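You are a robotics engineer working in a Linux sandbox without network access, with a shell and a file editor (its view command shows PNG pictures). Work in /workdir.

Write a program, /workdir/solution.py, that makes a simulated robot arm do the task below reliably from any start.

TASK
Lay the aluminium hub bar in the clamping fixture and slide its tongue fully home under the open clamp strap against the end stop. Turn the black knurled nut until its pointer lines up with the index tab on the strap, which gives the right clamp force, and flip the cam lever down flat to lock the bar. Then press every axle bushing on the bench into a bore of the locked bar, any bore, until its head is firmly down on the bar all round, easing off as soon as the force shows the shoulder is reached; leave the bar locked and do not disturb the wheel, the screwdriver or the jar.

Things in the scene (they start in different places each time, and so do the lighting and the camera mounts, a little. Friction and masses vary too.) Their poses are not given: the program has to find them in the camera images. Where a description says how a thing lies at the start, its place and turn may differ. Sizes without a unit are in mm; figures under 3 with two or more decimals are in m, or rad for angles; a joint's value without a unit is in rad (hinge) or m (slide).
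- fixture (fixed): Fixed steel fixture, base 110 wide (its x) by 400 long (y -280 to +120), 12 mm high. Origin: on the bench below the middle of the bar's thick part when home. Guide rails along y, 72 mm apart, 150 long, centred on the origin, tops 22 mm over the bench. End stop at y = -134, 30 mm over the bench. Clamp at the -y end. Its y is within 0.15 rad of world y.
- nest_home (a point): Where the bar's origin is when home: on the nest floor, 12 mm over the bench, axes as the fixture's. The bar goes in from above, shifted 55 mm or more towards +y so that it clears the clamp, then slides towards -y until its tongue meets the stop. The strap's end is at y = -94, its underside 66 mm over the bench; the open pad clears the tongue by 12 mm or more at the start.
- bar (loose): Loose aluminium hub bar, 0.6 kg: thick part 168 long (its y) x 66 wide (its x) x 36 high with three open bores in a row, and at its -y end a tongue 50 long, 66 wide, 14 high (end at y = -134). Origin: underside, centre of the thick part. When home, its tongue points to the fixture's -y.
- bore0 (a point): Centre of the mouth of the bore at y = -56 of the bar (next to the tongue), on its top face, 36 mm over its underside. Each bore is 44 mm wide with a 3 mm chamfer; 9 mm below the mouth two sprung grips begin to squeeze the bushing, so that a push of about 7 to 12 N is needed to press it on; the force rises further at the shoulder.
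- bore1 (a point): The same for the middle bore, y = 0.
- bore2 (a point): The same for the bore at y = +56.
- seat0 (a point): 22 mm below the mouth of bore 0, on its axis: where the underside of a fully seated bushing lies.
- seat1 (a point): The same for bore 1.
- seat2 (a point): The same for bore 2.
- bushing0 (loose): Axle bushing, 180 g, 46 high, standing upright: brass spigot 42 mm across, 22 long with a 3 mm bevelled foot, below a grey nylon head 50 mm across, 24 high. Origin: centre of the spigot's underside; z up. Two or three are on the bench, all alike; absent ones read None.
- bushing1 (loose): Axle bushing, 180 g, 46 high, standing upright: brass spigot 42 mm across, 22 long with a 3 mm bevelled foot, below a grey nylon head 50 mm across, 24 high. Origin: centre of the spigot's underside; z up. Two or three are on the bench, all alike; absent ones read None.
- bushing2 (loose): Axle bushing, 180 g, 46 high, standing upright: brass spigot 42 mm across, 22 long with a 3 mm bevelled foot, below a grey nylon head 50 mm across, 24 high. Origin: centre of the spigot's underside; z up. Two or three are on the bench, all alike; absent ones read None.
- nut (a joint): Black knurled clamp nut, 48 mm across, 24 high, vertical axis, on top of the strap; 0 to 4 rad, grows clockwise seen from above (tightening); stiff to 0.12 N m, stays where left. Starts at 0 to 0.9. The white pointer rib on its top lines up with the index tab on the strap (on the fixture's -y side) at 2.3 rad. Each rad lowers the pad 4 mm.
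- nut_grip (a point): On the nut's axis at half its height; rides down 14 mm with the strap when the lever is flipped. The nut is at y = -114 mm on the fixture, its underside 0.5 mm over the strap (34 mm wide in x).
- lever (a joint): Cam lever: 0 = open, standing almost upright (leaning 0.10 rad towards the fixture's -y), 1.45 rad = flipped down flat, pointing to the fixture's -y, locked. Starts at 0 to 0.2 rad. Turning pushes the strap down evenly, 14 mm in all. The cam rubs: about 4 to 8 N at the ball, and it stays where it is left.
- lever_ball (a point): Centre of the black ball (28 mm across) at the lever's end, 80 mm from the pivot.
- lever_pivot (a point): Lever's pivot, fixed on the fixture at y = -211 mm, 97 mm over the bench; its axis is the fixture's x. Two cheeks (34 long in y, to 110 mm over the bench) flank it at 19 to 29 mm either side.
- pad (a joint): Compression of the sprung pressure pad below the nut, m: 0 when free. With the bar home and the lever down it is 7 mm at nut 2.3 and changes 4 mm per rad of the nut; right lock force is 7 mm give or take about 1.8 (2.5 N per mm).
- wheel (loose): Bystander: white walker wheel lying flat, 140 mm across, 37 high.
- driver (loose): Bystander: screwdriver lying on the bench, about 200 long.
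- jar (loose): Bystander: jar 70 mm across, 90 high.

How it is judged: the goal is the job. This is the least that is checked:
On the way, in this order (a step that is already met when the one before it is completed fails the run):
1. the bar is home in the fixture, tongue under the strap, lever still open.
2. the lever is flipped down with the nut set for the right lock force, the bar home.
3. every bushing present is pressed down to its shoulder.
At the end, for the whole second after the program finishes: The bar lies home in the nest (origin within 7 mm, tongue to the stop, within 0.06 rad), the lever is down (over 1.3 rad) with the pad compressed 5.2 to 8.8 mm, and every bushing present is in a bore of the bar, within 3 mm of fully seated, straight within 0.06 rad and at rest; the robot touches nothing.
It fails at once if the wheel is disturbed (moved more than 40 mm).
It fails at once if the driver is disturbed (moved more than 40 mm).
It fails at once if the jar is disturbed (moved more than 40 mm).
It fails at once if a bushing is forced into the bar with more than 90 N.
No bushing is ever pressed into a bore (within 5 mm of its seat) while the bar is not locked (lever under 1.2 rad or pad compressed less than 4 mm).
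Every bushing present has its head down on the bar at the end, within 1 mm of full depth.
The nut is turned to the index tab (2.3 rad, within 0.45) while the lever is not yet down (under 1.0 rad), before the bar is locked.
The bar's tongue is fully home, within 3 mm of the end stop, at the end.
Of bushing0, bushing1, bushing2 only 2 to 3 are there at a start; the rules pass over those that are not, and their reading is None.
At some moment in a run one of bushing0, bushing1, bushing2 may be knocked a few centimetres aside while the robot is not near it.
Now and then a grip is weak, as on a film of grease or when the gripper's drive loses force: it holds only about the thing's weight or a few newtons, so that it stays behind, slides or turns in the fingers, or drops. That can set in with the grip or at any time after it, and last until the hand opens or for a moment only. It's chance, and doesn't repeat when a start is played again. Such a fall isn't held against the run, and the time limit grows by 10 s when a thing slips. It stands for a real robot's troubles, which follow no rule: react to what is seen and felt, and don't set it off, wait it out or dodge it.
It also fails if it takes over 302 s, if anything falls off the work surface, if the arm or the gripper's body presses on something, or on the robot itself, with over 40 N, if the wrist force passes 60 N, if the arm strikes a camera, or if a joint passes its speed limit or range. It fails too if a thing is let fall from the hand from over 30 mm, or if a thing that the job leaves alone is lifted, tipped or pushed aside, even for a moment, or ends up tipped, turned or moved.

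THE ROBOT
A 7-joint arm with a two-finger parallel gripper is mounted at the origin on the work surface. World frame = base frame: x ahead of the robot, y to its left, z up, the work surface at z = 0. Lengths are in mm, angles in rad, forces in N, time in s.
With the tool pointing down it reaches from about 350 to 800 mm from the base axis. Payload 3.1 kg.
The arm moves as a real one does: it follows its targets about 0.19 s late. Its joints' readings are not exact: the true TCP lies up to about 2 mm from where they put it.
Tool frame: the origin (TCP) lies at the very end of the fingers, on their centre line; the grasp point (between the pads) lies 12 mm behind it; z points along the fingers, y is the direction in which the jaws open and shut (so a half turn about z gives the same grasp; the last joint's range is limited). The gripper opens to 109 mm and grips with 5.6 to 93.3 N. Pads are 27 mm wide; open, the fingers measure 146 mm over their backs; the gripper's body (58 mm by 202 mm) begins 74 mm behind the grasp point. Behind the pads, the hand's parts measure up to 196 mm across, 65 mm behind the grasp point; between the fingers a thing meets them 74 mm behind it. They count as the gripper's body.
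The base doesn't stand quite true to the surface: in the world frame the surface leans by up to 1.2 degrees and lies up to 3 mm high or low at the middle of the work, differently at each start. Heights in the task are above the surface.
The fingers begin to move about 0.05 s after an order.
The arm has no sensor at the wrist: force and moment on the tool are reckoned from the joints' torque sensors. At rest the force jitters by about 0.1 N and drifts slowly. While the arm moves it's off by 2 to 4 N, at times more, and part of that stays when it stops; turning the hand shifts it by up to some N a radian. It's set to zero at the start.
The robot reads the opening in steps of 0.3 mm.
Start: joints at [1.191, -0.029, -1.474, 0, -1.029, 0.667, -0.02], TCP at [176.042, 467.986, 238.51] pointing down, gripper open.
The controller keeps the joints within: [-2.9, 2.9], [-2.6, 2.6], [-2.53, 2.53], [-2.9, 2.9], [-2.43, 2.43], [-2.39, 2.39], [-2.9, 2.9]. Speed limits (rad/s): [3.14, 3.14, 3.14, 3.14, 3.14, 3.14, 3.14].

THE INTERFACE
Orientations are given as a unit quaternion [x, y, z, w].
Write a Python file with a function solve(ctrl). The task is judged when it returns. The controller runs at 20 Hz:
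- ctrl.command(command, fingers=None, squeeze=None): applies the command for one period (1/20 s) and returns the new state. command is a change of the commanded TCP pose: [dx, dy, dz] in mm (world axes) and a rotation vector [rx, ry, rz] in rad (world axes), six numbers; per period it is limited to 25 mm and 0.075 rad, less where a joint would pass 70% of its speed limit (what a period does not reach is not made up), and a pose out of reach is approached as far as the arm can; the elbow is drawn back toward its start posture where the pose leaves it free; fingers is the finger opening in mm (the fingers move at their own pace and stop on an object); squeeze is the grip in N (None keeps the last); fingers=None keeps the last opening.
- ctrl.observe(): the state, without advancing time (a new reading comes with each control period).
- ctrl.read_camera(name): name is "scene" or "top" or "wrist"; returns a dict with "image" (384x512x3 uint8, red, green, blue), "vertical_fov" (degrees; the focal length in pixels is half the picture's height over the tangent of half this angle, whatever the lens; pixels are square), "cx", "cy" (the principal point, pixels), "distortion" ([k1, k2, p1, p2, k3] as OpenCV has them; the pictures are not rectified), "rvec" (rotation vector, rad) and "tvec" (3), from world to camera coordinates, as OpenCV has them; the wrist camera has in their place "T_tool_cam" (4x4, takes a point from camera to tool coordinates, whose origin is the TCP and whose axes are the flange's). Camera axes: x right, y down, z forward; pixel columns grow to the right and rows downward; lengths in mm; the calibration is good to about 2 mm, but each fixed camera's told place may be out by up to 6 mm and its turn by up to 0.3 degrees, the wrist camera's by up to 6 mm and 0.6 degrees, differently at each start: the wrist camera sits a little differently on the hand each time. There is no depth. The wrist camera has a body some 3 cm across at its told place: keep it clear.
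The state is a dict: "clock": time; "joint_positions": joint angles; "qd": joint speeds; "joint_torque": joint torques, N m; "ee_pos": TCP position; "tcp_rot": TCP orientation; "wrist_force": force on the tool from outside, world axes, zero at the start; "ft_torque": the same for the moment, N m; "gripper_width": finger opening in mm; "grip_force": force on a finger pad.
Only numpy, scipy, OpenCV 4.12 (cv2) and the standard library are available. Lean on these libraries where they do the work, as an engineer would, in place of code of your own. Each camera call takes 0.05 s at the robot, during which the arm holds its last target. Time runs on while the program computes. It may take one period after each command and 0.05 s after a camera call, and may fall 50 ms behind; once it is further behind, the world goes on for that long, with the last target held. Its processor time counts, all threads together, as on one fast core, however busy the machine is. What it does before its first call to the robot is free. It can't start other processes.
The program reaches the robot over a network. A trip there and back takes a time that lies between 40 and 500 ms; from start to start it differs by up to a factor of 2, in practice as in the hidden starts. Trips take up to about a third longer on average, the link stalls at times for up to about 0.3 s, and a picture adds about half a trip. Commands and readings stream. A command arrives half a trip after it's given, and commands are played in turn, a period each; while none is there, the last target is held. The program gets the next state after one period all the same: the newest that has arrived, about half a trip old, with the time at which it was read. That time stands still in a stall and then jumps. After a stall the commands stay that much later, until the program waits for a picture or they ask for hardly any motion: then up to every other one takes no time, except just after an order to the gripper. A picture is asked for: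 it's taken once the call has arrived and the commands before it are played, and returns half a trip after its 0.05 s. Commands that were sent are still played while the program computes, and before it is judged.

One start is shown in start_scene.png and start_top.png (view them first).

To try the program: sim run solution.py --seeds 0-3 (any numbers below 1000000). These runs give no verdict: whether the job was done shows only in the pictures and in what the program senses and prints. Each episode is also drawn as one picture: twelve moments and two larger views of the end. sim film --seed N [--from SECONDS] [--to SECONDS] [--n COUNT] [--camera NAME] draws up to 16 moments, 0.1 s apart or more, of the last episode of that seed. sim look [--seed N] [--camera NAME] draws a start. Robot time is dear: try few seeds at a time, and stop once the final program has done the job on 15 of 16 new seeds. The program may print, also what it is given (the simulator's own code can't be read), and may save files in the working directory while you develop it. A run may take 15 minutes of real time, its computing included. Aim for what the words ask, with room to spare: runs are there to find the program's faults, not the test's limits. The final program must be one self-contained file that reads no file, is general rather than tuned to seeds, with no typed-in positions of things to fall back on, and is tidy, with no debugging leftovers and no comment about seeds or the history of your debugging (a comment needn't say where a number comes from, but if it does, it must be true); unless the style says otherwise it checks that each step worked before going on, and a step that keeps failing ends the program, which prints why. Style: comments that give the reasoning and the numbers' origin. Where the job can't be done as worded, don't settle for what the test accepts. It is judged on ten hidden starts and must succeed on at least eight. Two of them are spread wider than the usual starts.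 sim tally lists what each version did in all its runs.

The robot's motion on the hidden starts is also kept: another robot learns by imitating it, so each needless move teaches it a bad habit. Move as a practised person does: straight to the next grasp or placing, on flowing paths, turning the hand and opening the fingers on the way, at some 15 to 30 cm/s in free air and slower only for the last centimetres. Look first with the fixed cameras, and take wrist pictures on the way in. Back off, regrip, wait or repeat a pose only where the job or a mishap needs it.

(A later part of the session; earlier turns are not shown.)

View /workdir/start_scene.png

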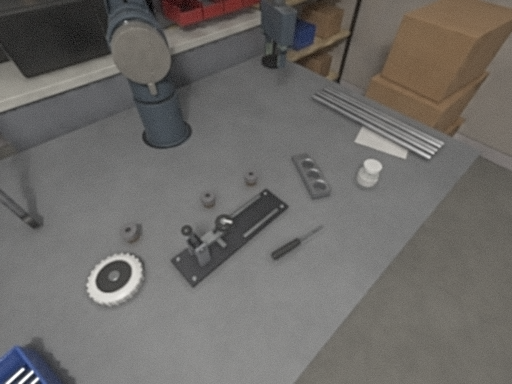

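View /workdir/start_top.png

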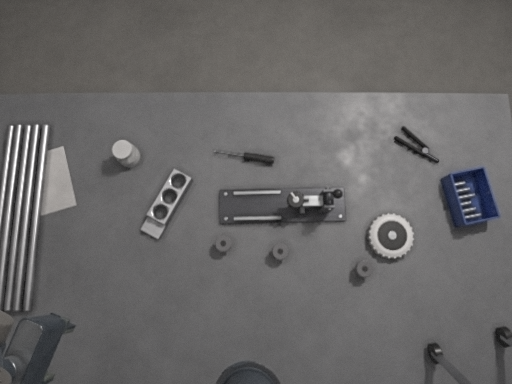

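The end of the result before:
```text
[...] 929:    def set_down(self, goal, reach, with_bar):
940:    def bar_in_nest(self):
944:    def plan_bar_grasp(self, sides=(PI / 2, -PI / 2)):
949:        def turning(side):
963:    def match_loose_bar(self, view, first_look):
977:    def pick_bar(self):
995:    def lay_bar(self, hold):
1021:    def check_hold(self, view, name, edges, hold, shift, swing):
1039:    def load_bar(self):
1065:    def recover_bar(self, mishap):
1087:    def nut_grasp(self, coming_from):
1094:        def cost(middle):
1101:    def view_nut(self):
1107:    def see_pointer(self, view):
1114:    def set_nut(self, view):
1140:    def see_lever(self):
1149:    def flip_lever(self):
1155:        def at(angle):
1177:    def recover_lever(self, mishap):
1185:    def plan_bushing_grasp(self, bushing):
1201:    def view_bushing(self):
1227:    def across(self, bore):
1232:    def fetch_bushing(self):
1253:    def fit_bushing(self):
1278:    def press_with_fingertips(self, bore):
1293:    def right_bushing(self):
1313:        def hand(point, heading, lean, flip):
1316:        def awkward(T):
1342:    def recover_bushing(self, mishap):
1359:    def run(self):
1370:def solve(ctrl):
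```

```bash
cd /workdir && sed -n 1225,1292p solution.py; grep -n "def push\|def press\|def feel" solution.py; cat dev/go.py; cat dev/final.txt | head -50
```

```bash
cd /workdir && sim film --seed 207 --from 43 --to 50 --n 16 --camera wrist
```

```text
        raise Lost("it is not where it was expected")

    def across(self, bore):
        """The hand's turn at a bore: jaws across the row, whichever way round is nearer."""
        return min((rigid(rz=s) for s in (PI / 2, -PI / 2)),
                   key=lambda turn: turn_between(self.arm.target, self.seat(bore) @ turn))

    def fetch_bushing(self):
        """Bring the bushing in view to the mouth of the free bore that is quickest to reach;
        returns that bore."""
        arm, hold = self.arm, rigid(z=BUSHING_GRIP)
        self.picked_at, arm.opening = self.plan_bushing_grasp(self.where("bushing"))
        self.descend(self.picked_at, 45)
        arm.grip(50, 50)
        load = [(0, 0, 22, 22, -BUSHING_GRIP)]
        ways = {y: self.way_to(raised(self.seat(y), SPIGOT + 18) @ self.across(y) @ hold, 35, load)
                for y in BORES if y not in self.filled}
        bore = min(ways, key=lambda y: norm(np.diff([T[:3, 3] for T, _ in ways[y]], axis=0), axis=1).sum())
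        arm.move(*ways[bore])
        view = self.wrist_picture()
        hold = self.check_hold(view, "bushing", BUSHING_EDGES, hold, 0.7, 0.01)  # it hangs plumb
        hidden = [apply(T, BUSHING_HULL) for T in [self.where("bushing"), *map(self.seat, self.filled)]]
        self.match_fixture(view, hidden=hidden)
        self.tracker.match(view, "strap", HUB_EDGES, hidden=hidden)
        self.match_bar_in_nest(view, hidden)
        arm.move((raised(self.seat(bore), SPIGOT) @ self.across(bore) @ hold, NEAR))
        return bore

    def fit_bushing(self):
        """Press a bushing in until the shoulder is felt at the right depth."""
        arm = self.arm
        while self.toppled and not self.standing:  # two quarter turns if it is on its head
            self.right_bushing()
        place = self.view_bushing()
        self.standing = [xy for xy in self.standing if xy is not place]
        on_bench = self.tracker.between("bench", "bushing")[2, 3] < 3
        x, y, z = self.tracker.between("bar", "bushing")[:3, 3]
        bore = min(BORES, key=lambda b: abs(b - y))
        if np.hypot(x, y - bore) < 8 and z < BAR_TOP and bore not in self.filled:  # it fell into a bore
            past = self.press_with_fingertips(bore)
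        else:
            bore = self.fetch_bushing()
            past = arm.feel(-self.seat(bore)[:3, 2], SPIGOT, 3, SHOULDER)
            if past is not None and past < 5 - SPIGOT:
                raise Mishap("it met the bore's rim")
            arm.release(68)
            # A sound press ends up to 2 mm early (measured).  Otherwise the fingers have slid on the
            # head or it is cocked, as one that was not picked from the flat bench may well be.
            if past is None or not -2.6 < past < 1.8 or not on_bench:
                past = self.press_with_fingertips(bore)
        print(f"a bushing is seated; its shoulder was felt {past:+.1f} mm from where it was expected")
        self.filled.append(bore)

    def press_with_fingertips(self, bore):
        """Finish a doubtful press on top of the head, which squares it and gauges its height."""
        print("a bushing may not be fully down; pressing on its head")
        arm, seat = self.arm, self.seat(bore)
        over = raised(seat, BUSHING_TOP + TIP + SPIGOT + 5) @ self.across(bore)
        arm.move((over, FAST))
        arm.settle()
        arm.opening = 0
        arm.wait(lambda: arm.width < 15)
        past = arm.feel(-seat[:3, 2], SPIGOT + 5, 3, SHOULDER + 5)
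        arm.move((raised(arm.target, 10), NEAR))
        if past is None or past < -2:
            raise Dropped("it is not seated in the bore", arm.pose)
        return past

714:    def feel(self, direction, expected, beyond, force):
1278:    def press_with_fingertips(self, bore):
import sys,re,os,subprocess
s=open('/workdir/solution.py').read()
assert s.count('        return good\n')==1
s=s.replace('        return good\n','        DBG(self,view,name,pixels,usable,visible,misfit(errors),good)\n        return good\n')+open('/workdir/dev/hook.py').read()
if len(sys.argv)>2: s+=open(sys.argv[2]).read()
open('/workdir/dev/traced.py','w').write(s)
r=subprocess.run(['sim','run','dev/traced.py','--seeds',sys.argv[1]],cwd='/workdir',capture_output=True,text=True);t=r.stdout+r.stderr
print(t)
for blk in re.split(r'(?m)^(?=seed \d+:)',t):
    m=re.match(r'seed (\d+):.*?key (\d+)',blk,re.S)
    if m and os.path.exists(f'/workdir/dev/data/r_{m[2]}.pkl'):
        os.rename(f'/workdir/dev/data/r_{m[2]}.pkl',f'/workdir/dev/data/run{m[1]}.pkl');open(f'/workdir/dev/data/run{m[1]}.txt','w').write(blk)
seed 200: ran (59.44 s, 1.15 s of it while the program computed)
  peaks (forces smoothed over 0.04 s; joint_speed as a share of its limit): {'wrist_N': 23.14, 'joint_speed': 0.47}
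  printed:
    the bar is home; its stop was felt -0.7 mm from where it was expected
    the nut is set at 2.30 rad
    the lever is down
    a bushing is seated; its shoulder was felt -0.1 mm from where it was expected
    a bushing is seated; its shoulder was felt -0.3 mm from where it was expected
    a bushing is seated; its shoulder was felt -0.1 mm from where it was expected
    done: the bar is locked and 3 bushings are seated
seed 201: ran (57.63 s, 1.15 s of it while the program computed)
  peaks (forces smoothed over 0.04 s; joint_speed as a share of its limit): {'wrist_N': 24.69, 'joint_speed': 0.46}
  printed:
    the bar is home; its stop was felt -0.6 mm from where it was expected
    the nut is set at 2.30 rad
    the lever is down
    fitting a bushing: it slipped out of the fingers
    a bushing is seated; its shoulder was felt -0.5 mm from where it was expected
    a bushing is seated; its shoulder was felt -0.7 mm from where it was expected
    done: the bar is locked and 2 bushings are seated
seed 202: ran (66.88 s, 1.18 s of it while the program computed)
  peaks (forces smoothed over 0.04 s; joint_speed as a share of its limit): {'wrist_N': 25.12, 'joint_speed': 0.44}
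  printed:
    the bar is home; its stop was felt -0.5 mm from where it was expected
    the nut is set at 2.30 rad
    the lever is down
    a bushing is seated; its shoulder was felt -0.7 mm from where it was expected
    a bushing may not be fully down; pressing on its head
    a bushing is seated; its shoulder was felt -0.2 mm from where it was expected
    a bushing is seated; its shoulder was felt +0.2 mm from where it was expected
    done: the bar is locked and 3 bushings are seated
seed 203: ran (50.42 s, 1.17 s of it while the program computed)
  peaks (forces smoothed over 0.04 s; joint_speed as a share of its limit): {'wrist_N': 21.4, 'joint_speed': 0.45}
  printed:
    the bar is home; its stop was felt -1.2 mm from where it was expected
    the nut is set at 2.31 rad
    the lever is down
    a bushing is seated; its shoulder was felt +1.4 mm from where it was expected
    a bushing is seated; its shoulder was felt -0.5 mm from where it was expected
    done: the bar is locked and 2 bushings are seated
seed 200 drawn, picture: /workdir/pics/film_78_200.png
seed 201 drawn, picture: /workdir/pics/film_78_201.png
seed 202 drawn, picture: /workdir/pics/film_78_202.png
seed 203 drawn, picture: /workdir/pics/film_78_203.png
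4 run
seed 204: ran (63.58 s, 1.27 s of it while the program computed)
  peaks (forces smoothed over 0.04 s; joint_speed as a share of its limit): {'wrist_N': 22.45, 'joint_speed': 0.45}
  printed:
    the bar is home; its stop was felt -0.5 mm from where it was expected
    the nut is set at 2.28 rad
```

```text
picture: /workdir/pics/part_2_207.png
```

View /workdir/pics/part_2_207.png

```bash
cd /workdir && sed -n 714,750p solution.py
```

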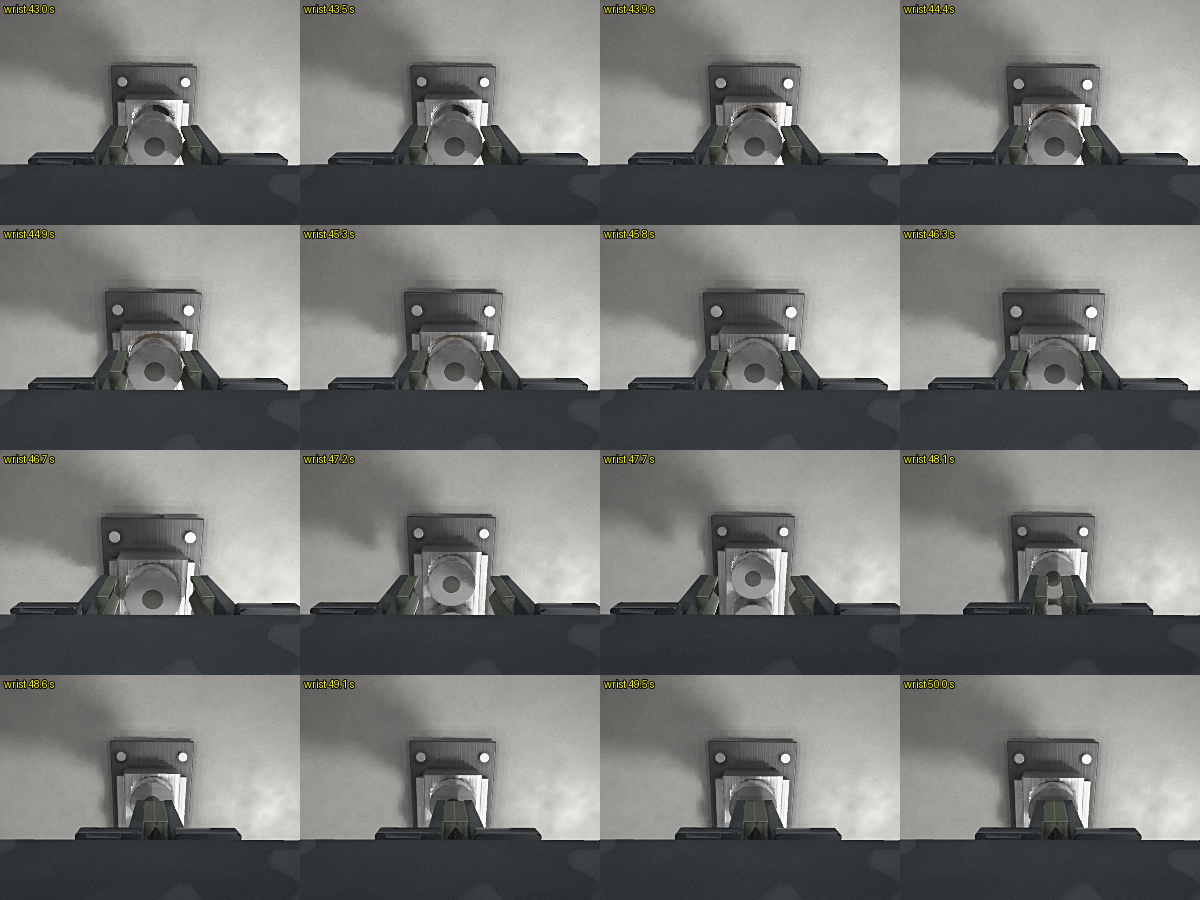

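```text
    def feel(self, direction, expected, beyond, force):
        """Advance until `force` stops the hand, then ease off.  Returns how far past the
        `expected` distance that was, or None if nothing is met within `beyond` of it."""
        start, sent, past = self.target, 0.0, None
        # The arm gives like a spring (measured: 9 N/mm at 460 mm from the base, 4.7 at 710),
        # so capping the target's lead keeps the force to about 38 N whatever the delay.
        stiffness = 9 * (460 / norm(start[:2, 3])) ** 1.5
        for _ in range(round((6 + (expected + beyond) / 3) / PERIOD)):
            gone = (self.state["ee_pos"] - start[:3, 3]) @ direction
            push = min((self.force_zero - s["wrist_force"]) @ direction for s in list(self.recent)[-2:])
            if push > force and (self.rate("ee_pos") < 2 or push > force + 10):
                past = gone - expected
                break
            if gone > expected + beyond or self.lost_grip():
                break
            # 15 mm/s up to where the force should be building, a creep from there on.
            ahead = max(min(sent + 15 * PERIOD, expected + 0.7 * force / stiffness), sent + 3 * PERIOD)
            sent = max(sent, min(ahead, gone + 38 / stiffness))
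            self.step(rigid(*sent * direction) @ start)
        # With the target back at the hand, some 40% of the force remains (measured): go a little further.
        self.step(rigid(*(gone - 0.25 * max(push, 0) / stiffness) * direction) @ start)
        self.check_grip()
        return past

    def grip(self, squeeze, size):
        """Close the fingers as the hand arrives, and check that they hold a thing of this size."""
        self.wait(lambda: norm(self.state["ee_pos"] - self.target[:3, 3]) < 10)
        for _ in range(3):  # the fingers obey 0.14 s sooner than the arm
            self.step()
        self.opening, self.squeeze = 0.0, squeeze
        self.wait(lambda: self.width < size - 5 or self.state["grip_force"] > squeeze / 2
                  or (self.width < size + 3 and self.rate("gripper_width") < 5))
        if abs(self.width - size) > 5:
            raise Mishap(f"the fingers closed to {self.width:.0f} mm, not {size}")
        self.held_width = self.width

    def release(self, opening):
```

```bash
cd /workdir && sim film --seed 206 --from 35 --to 47 --n 16 --camera wrist; sim film --seed 202 --from 40 --to 52 --n 16 --camera wrist
```

```text
picture: /workdir/pics/part_3_206.png
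picture: /workdir/pics/part_4_202.png
```

View /workdir/pics/part_3_206.png

View /workdir/pics/part_4_202.png

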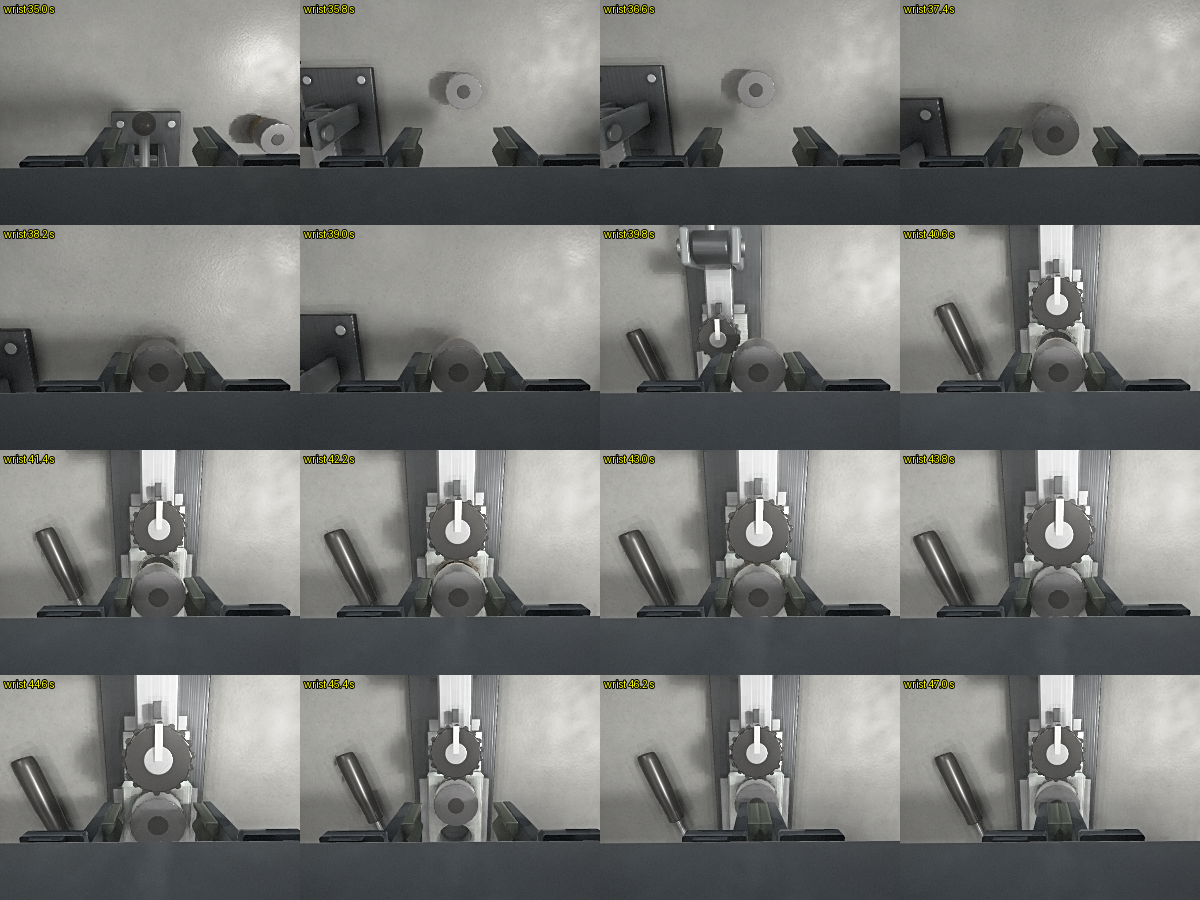

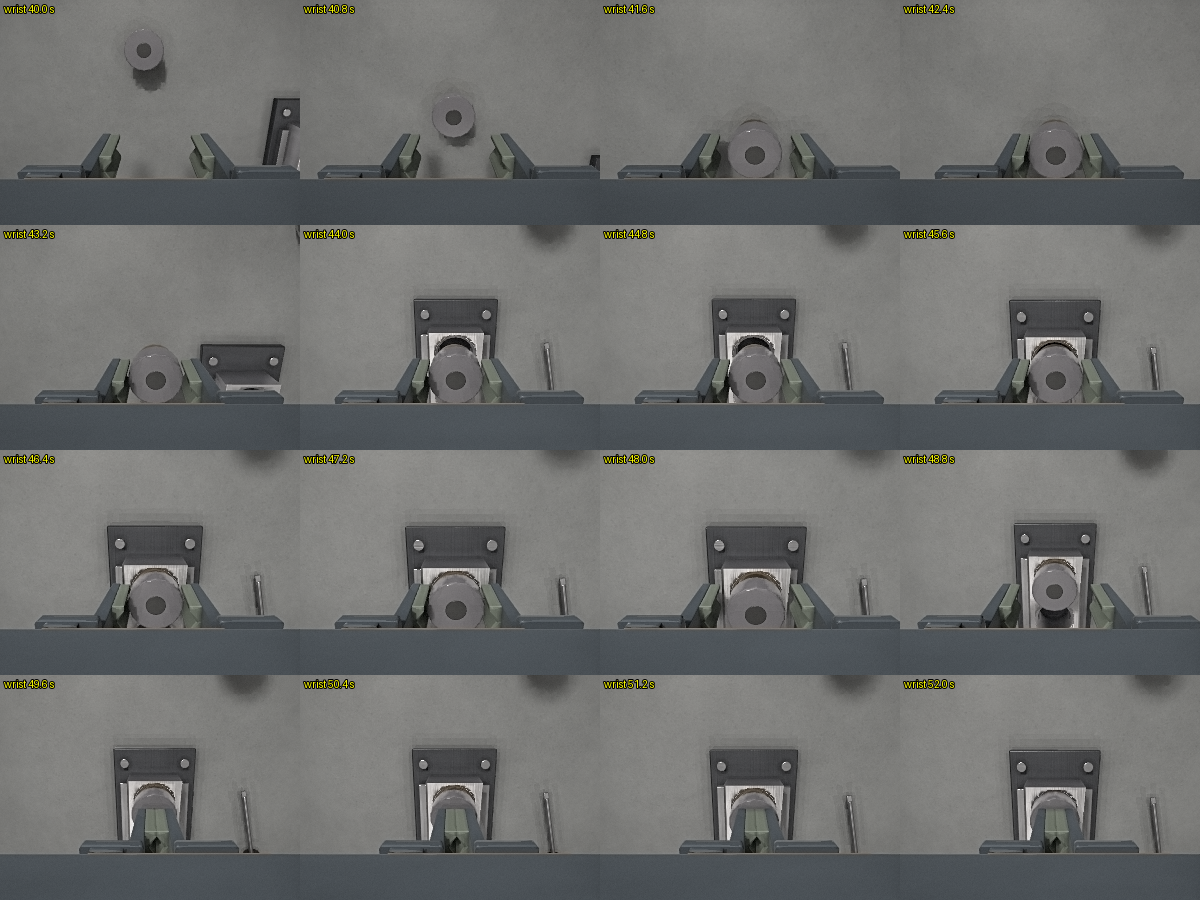

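```bash
cd /workdir && sim run solution.py --seeds 208-211 2>&1 | tee -a dev/final.txt
```

```text
seed 208: ran (58.59 s, 1.09 s of it while the program computed)
  peaks (forces smoothed over 0.04 s; joint_speed as a share of its limit): {'wrist_N': 21.93, 'joint_speed': 0.45}
  printed:
    the bar is home; its stop was felt -1.2 mm from where it was expected
    the nut is set at 2.31 rad
    the lever is down
    a bushing is seated; its shoulder was felt -0.0 mm from where it was expected
    a bushing is seated; its shoulder was felt -0.3 mm from where it was expected
    a bushing is seated; its shoulder was felt -0.6 mm from where it was expected
    done: the bar is locked and 3 bushings are seated
seed 209: ran (59.97 s, 1.27 s of it while the program computed)
  peaks (forces smoothed over 0.04 s; joint_speed as a share of its limit): {'wrist_N': 22.64, 'joint_speed': 0.44}
  printed:
    the bar is home; its stop was felt -1.2 mm from where it was expected
    the nut is set at 2.29 rad
    the lever is down
    a bushing is seated; its shoulder was felt +0.2 mm from where it was expected
    a bushing is seated; its shoulder was felt +0.4 mm from where it was expected
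    a bushing is seated; its shoulder was felt -0.1 mm from where it was expected
    done: the bar is locked and 3 bushings are seated
seed 210: ran (60.91 s, 1.32 s of it while the program computed)
  peaks (forces smoothed over 0.04 s; joint_speed as a share of its limit): {'wrist_N': 25.12, 'joint_speed': 0.44}
  printed:
    the bar is home; its stop was felt -1.0 mm from where it was expected
    the nut is set at 2.27 rad
    the lever is down
    a bushing is seated; its shoulder was felt +0.4 mm from where it was expected
    a bushing is seated; its shoulder was felt +0.2 mm from where it was expected
    a bushing is seated; its shoulder was felt -0.3 mm from where it was expected
    done: the bar is locked and 3 bushings are seated
seed 211: ran (58.89 s, 1.27 s of it while the program computed)
  peaks (forces smoothed over 0.04 s; joint_speed as a share of its limit): {'wrist_N': 21.4, 'joint_speed': 0.45}
  printed:
    the bar is home; its stop was felt -0.7 mm from where it was expected
    the nut is set at 2.30 rad
    the lever is down
    a bushing is seated; its shoulder was felt +0.1 mm from where it was expected
    a bushing is seated; its shoulder was felt -0.3 mm from where it was expected
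    a bushing is seated; its shoulder was felt +0.4 mm from where it was expected
    done: the bar is locked and 3 bushings are seated
seed 208 drawn, picture: /workdir/pics/film_86_208.png
seed 209 drawn, picture: /workdir/pics/film_86_209.png
seed 210 drawn, picture: /workdir/pics/film_86_210.png
seed 211 drawn, picture: /workdir/pics/film_86_211.png
4 run
```

```bash
cd /workdir && sim run solution.py --seeds 212-215 2>&1 | tee -a dev/final.txt
python3 - <<'E'
import cv2,glob,numpy as np
for k,seeds in enumerate([range(200,208),range(208,216)]):
    rows=[]
    for s in seeds:
        f=sorted(glob.glob(f'pics/film_*_{s}.png'))[-1]; im=cv2.imread(f)
        a=np.hstack([im[:225,:300],im[450:675,900:1200],cv2.resize(im[675:],(600,225),interpolation=cv2.INTER_AREA)])
        cv2.putText(a,str(s),(5,215),0,.7,(0,255,255),2); rows.append(a)
    cv2.imwrite(f'dev/end{k}.png',np.vstack(rows))
E
```

```text
seed 212: ran (48.23 s, 1.23 s of it while the program computed)
  peaks (forces smoothed over 0.04 s; joint_speed as a share of its limit): {'wrist_N': 26.51, 'joint_speed': 0.45}
  printed:
    the bar is home; its stop was felt -0.5 mm from where it was expected
    the nut is set at 2.28 rad
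    the lever is down
    a bushing is seated; its shoulder was felt -0.7 mm from where it was expected
    a bushing is seated; its shoulder was felt -1.5 mm from where it was expected
    done: the bar is locked and 2 bushings are seated
seed 213: ran (50.73 s, 1.07 s of it while the program computed)
  peaks (forces smoothed over 0.04 s; joint_speed as a share of its limit): {'wrist_N': 32.76, 'joint_speed': 0.44}
  printed:
    the bar is home; its stop was felt -1.0 mm from where it was expected
    the nut is set at 2.29 rad
    the lever is down
    a bushing is seated; its shoulder was felt -2.4 mm from where it was expected
    a bushing is seated; its shoulder was felt -0.2 mm from where it was expected
    done: the bar is locked and 2 bushings are seated
seed 214: ran (47.13 s, 1.04 s of it while the program computed)
  peaks (forces smoothed over 0.04 s; joint_speed as a share of its limit): {'wrist_N': 21.71, 'joint_speed': 0.45}
  printed:
    the bar is home; its stop was felt -0.7 mm from where it was expected
    the nut is set at 2.25 rad
    the lever is down
    a bushing is seated; its shoulder was felt -0.5 mm from where it was expected
    a bushing is seated; its shoulder was felt -0.8 mm from where it was expected
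    done: the bar is locked and 2 bushings are seated
seed 215: ran (51.34 s, 1.13 s of it while the program computed)
  peaks (forces smoothed over 0.04 s; joint_speed as a share of its limit): {'wrist_N': 24.61, 'joint_speed': 0.45}
  printed:
    the bar is home; its stop was felt -0.4 mm from where it was expected
    the nut is set at 2.28 rad
    the lever is down
    a bushing is seated; its shoulder was felt -0.2 mm from where it was expected
    a bushing is seated; its shoulder was felt -0.0 mm from where it was expected
    done: the bar is locked and 2 bushings are seated
seed 212 drawn, picture: /workdir/pics/film_90_212.png
seed 213 drawn, picture: /workdir/pics/film_90_213.png
seed 214 drawn, picture: /workdir/pics/film_90_214.png
seed 215 drawn, picture: /workdir/pics/film_90_215.png
4 run
```

View /workdir/dev/end0.png

View /workdir/dev/end1.png

```bash
cd /workdir && sim tally | tail -8; sim film --seed 213 --from 33 --to 42 --n 16 --camera wrist
```

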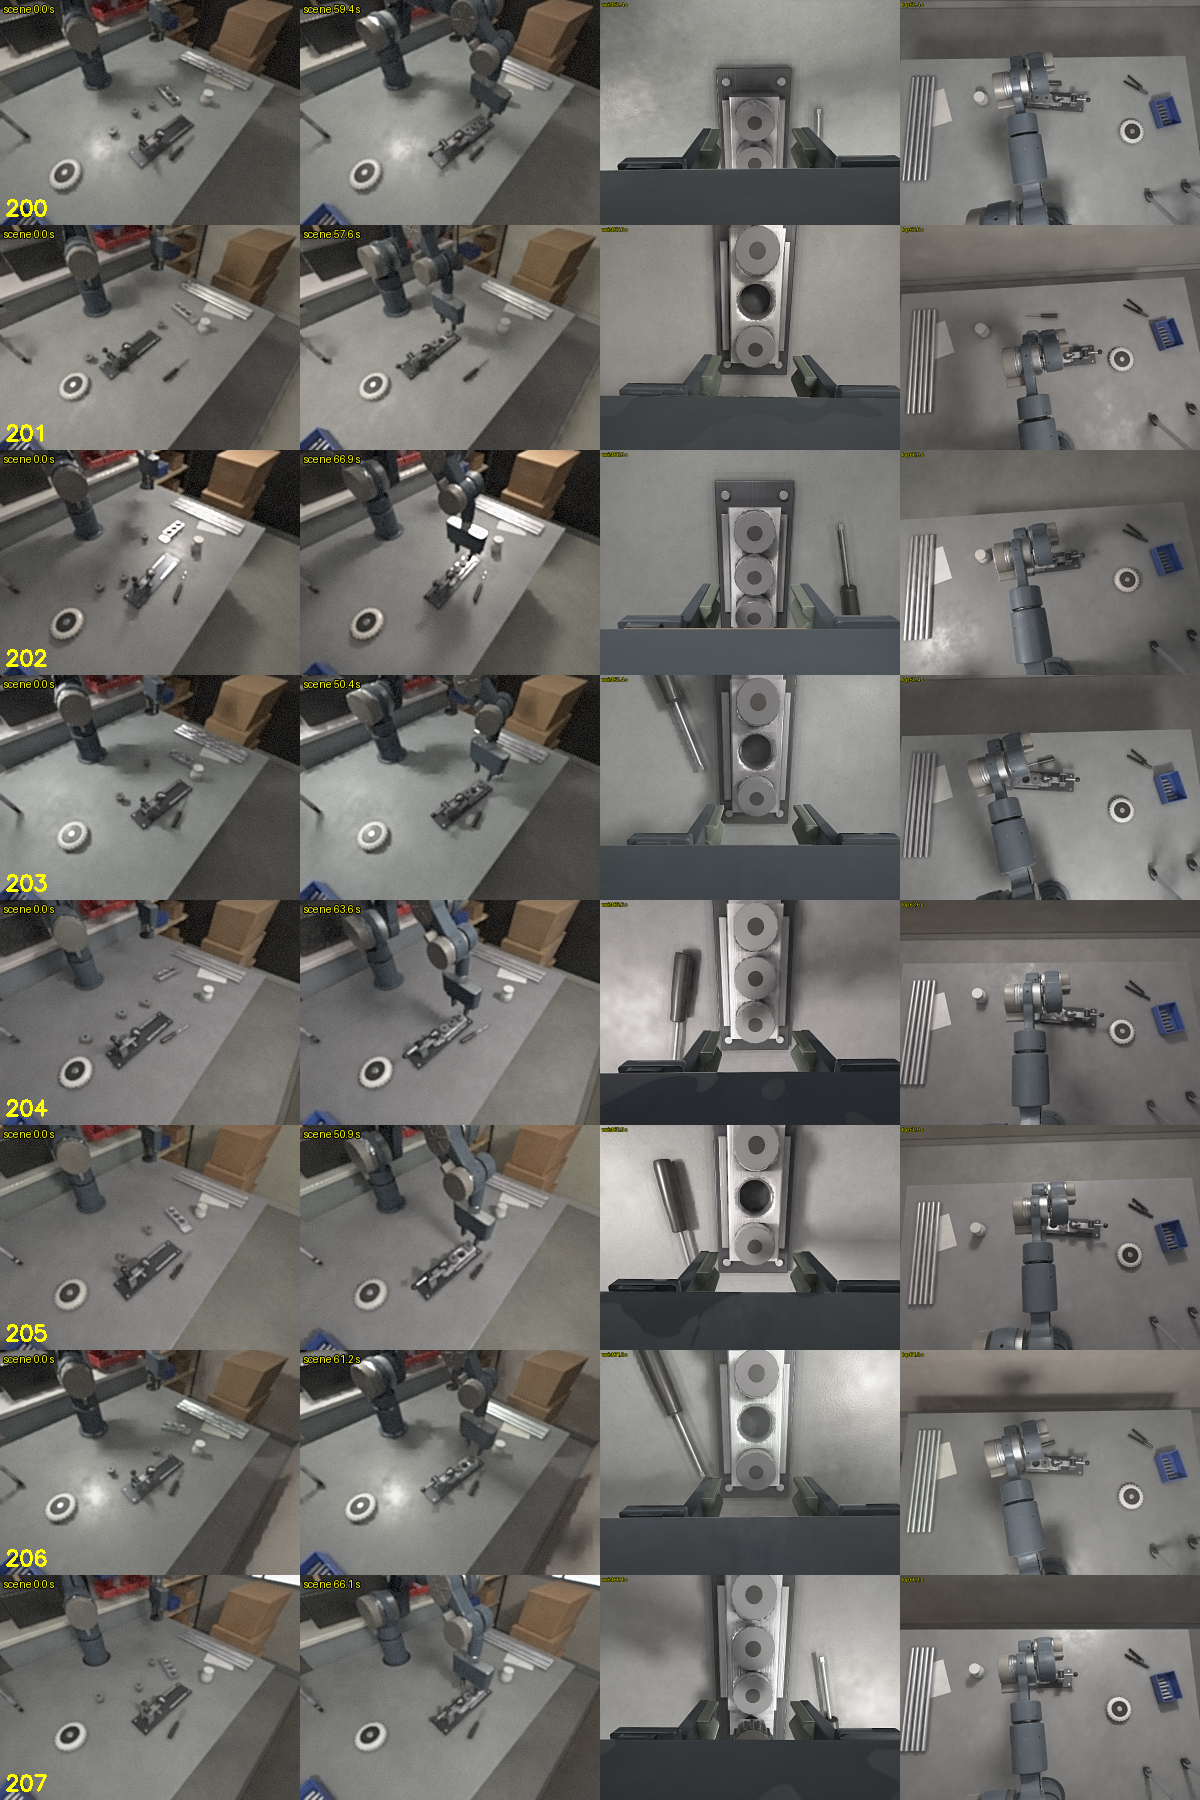

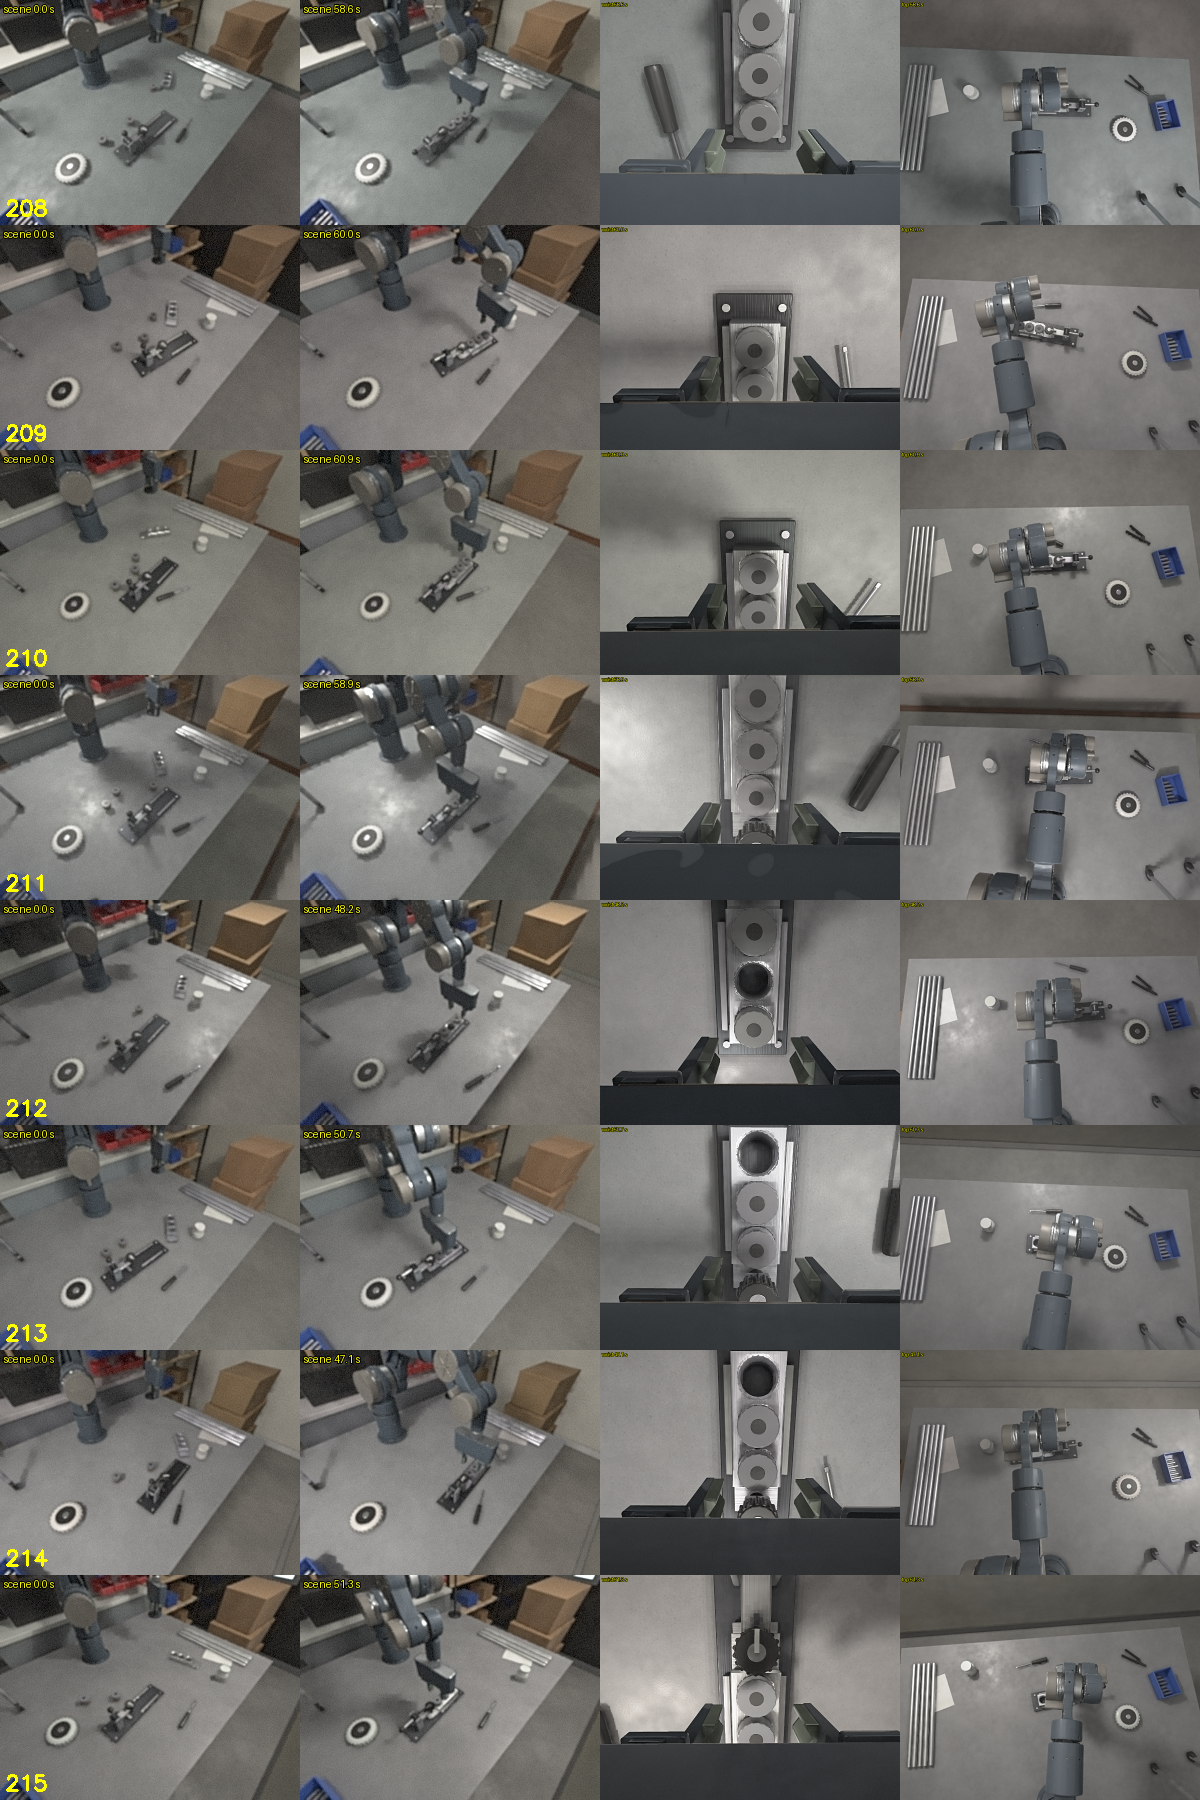

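```text
version 12, dev/traced.py: 2 runs, on seeds 9-10; peak wrist force 32 N, highest fall 64 mm, largest shift of a thing to be left alone 0 mm
version 13, dev/traced.py: 2 runs, on seeds 12-13; peak wrist force 26 N, highest fall 44 mm, largest shift of a thing to be left alone 0 mm
version 14, dev/traced.py: 3 runs, on seeds 14-16; peak wrist force 1 N, highest fall 0 mm, largest shift of a thing to be left alone 0 mm
version 15, dev/traced.py: 3 runs, on seeds 14-16; peak wrist force 60 N, highest fall 27 mm, largest shift of a thing to be left alone 0 mm
version 16, dev/traced.py: 1 runs, on seeds 14; peak wrist force 15 N, highest fall 29 mm, largest shift of a thing to be left alone 0 mm
version 17, solution.py: 4 runs, on seeds 100-103; peak wrist force 36 N, highest fall 0 mm, largest shift of a thing to be left alone 0 mm
version 18, dev/traced.py: 2 runs, on seeds 101,103; peak wrist force 27 N, highest fall 0 mm, largest shift of a thing to be left alone 0 mm
version 19, solution.py as it stands: 16 runs, on seeds 200-215; peak wrist force 33 N, highest fall 0 mm, largest shift of a thing to be left alone 0 mm
picture: /workdir/pics/part_5_213.png
```

View /workdir/pics/part_5_213.png

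View /workdir/pics/film_90_213.png

```bash
cd /workdir && sim tally; python3 -m pyflakes solution.py; grep -n -i "seed\|open(\|debug\|DBG" solution.py
```

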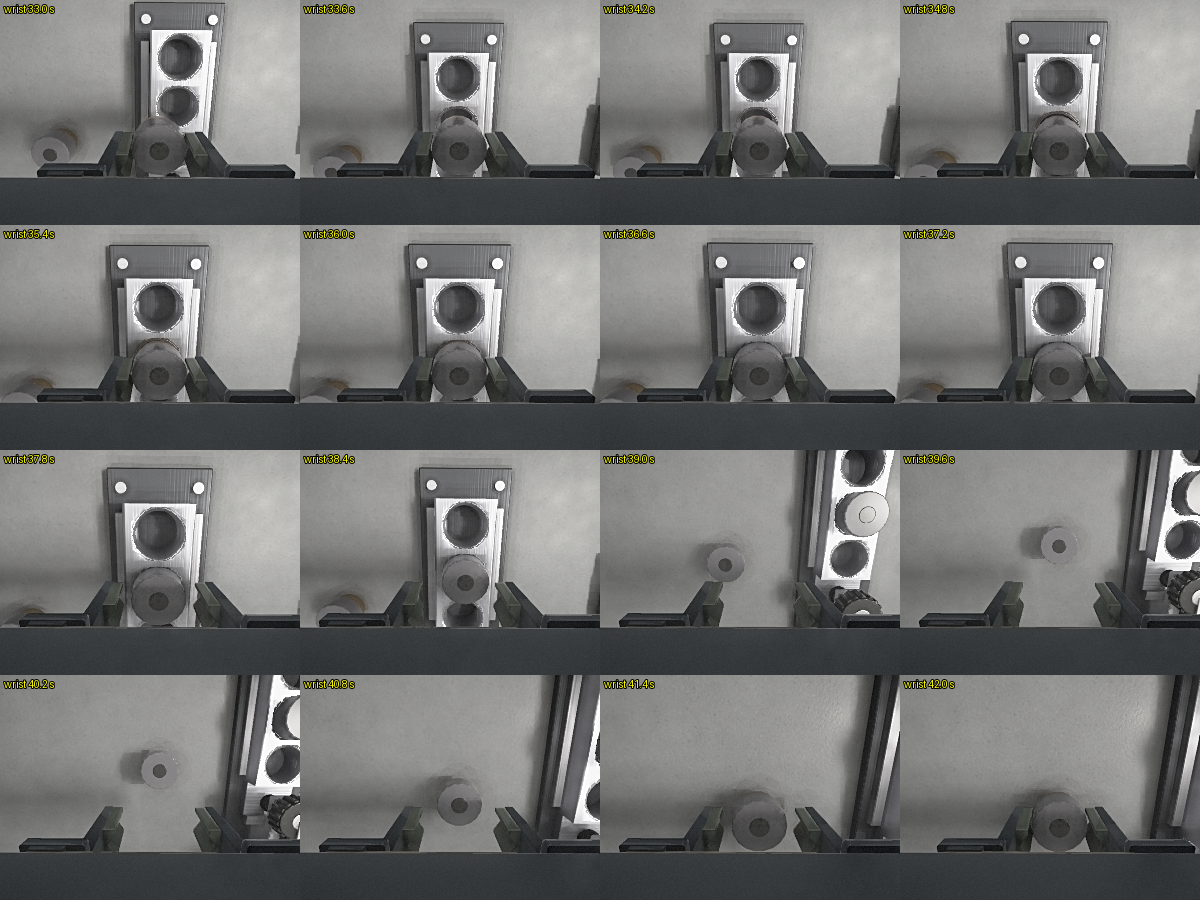

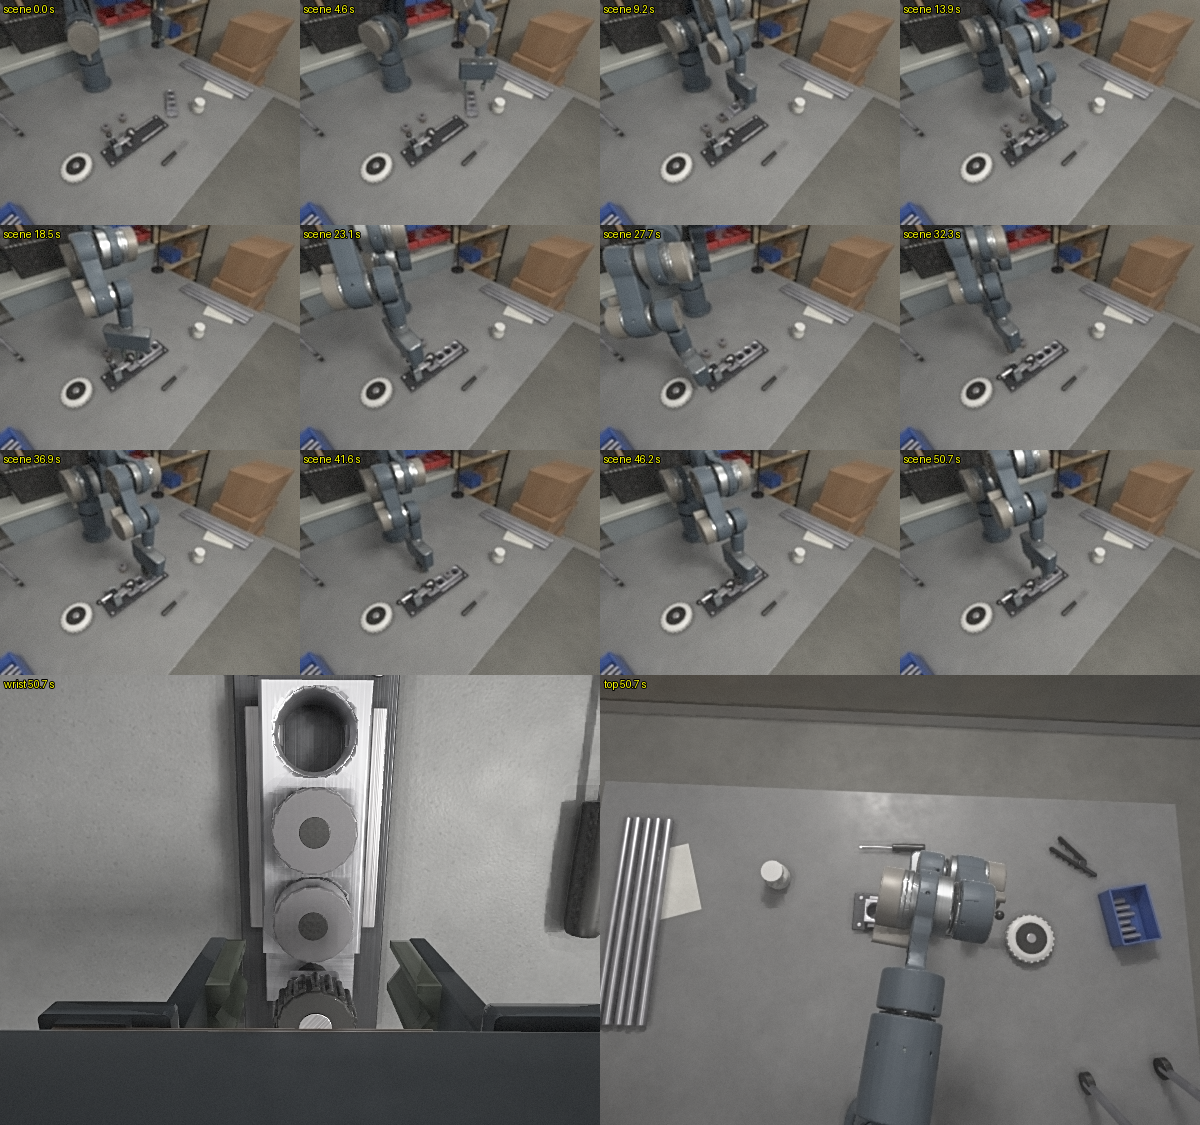

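```text
versions 1-7: 44 runs
version 8, dev/traced.py: 4 runs, on seeds 5-8; peak wrist force 25 N, highest fall 35 mm, largest shift of a thing to be left alone 0 mm
version 9, dev/traced.py: 3 runs, on seeds 9-11; peak wrist force 61 N, highest fall 34 mm, largest shift of a thing to be left alone 0 mm
version 10, dev/traced.py: 3 runs, on seeds 9-11; peak wrist force 35 N, highest fall 28 mm, largest shift of a thing to be left alone 0 mm
version 11, dev/traced.py: 3 runs, on seeds 9-11; peak wrist force 34 N, highest fall 42 mm, largest shift of a thing to be left alone 0 mm
version 12, dev/traced.py: 2 runs, on seeds 9-10; peak wrist force 32 N, highest fall 64 mm, largest shift of a thing to be left alone 0 mm
version 13, dev/traced.py: 2 runs, on seeds 12-13; peak wrist force 26 N, highest fall 44 mm, largest shift of a thing to be left alone 0 mm
version 14, dev/traced.py: 3 runs, on seeds 14-16; peak wrist force 1 N, highest fall 0 mm, largest shift of a thing to be left alone 0 mm
version 15, dev/traced.py: 3 runs, on seeds 14-16; peak wrist force 60 N, highest fall 27 mm, largest shift of a thing to be left alone 0 mm
version 16, dev/traced.py: 1 runs, on seeds 14; peak wrist force 15 N, highest fall 29 mm, largest shift of a thing to be left alone 0 mm
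version 17, solution.py: 4 runs, on seeds 100-103; peak wrist force 36 N, highest fall 0 mm, largest shift of a thing to be left alone 0 mm
version 18, dev/traced.py: 2 runs, on seeds 101,103; peak wrist force 27 N, highest fall 0 mm, largest shift of a thing to be left alone 0 mm
version 19, solution.py as it stands: 16 runs, on seeds 200-215; peak wrist force 33 N, highest fall 0 mm, largest shift of a thing to be left alone 0 mm
```

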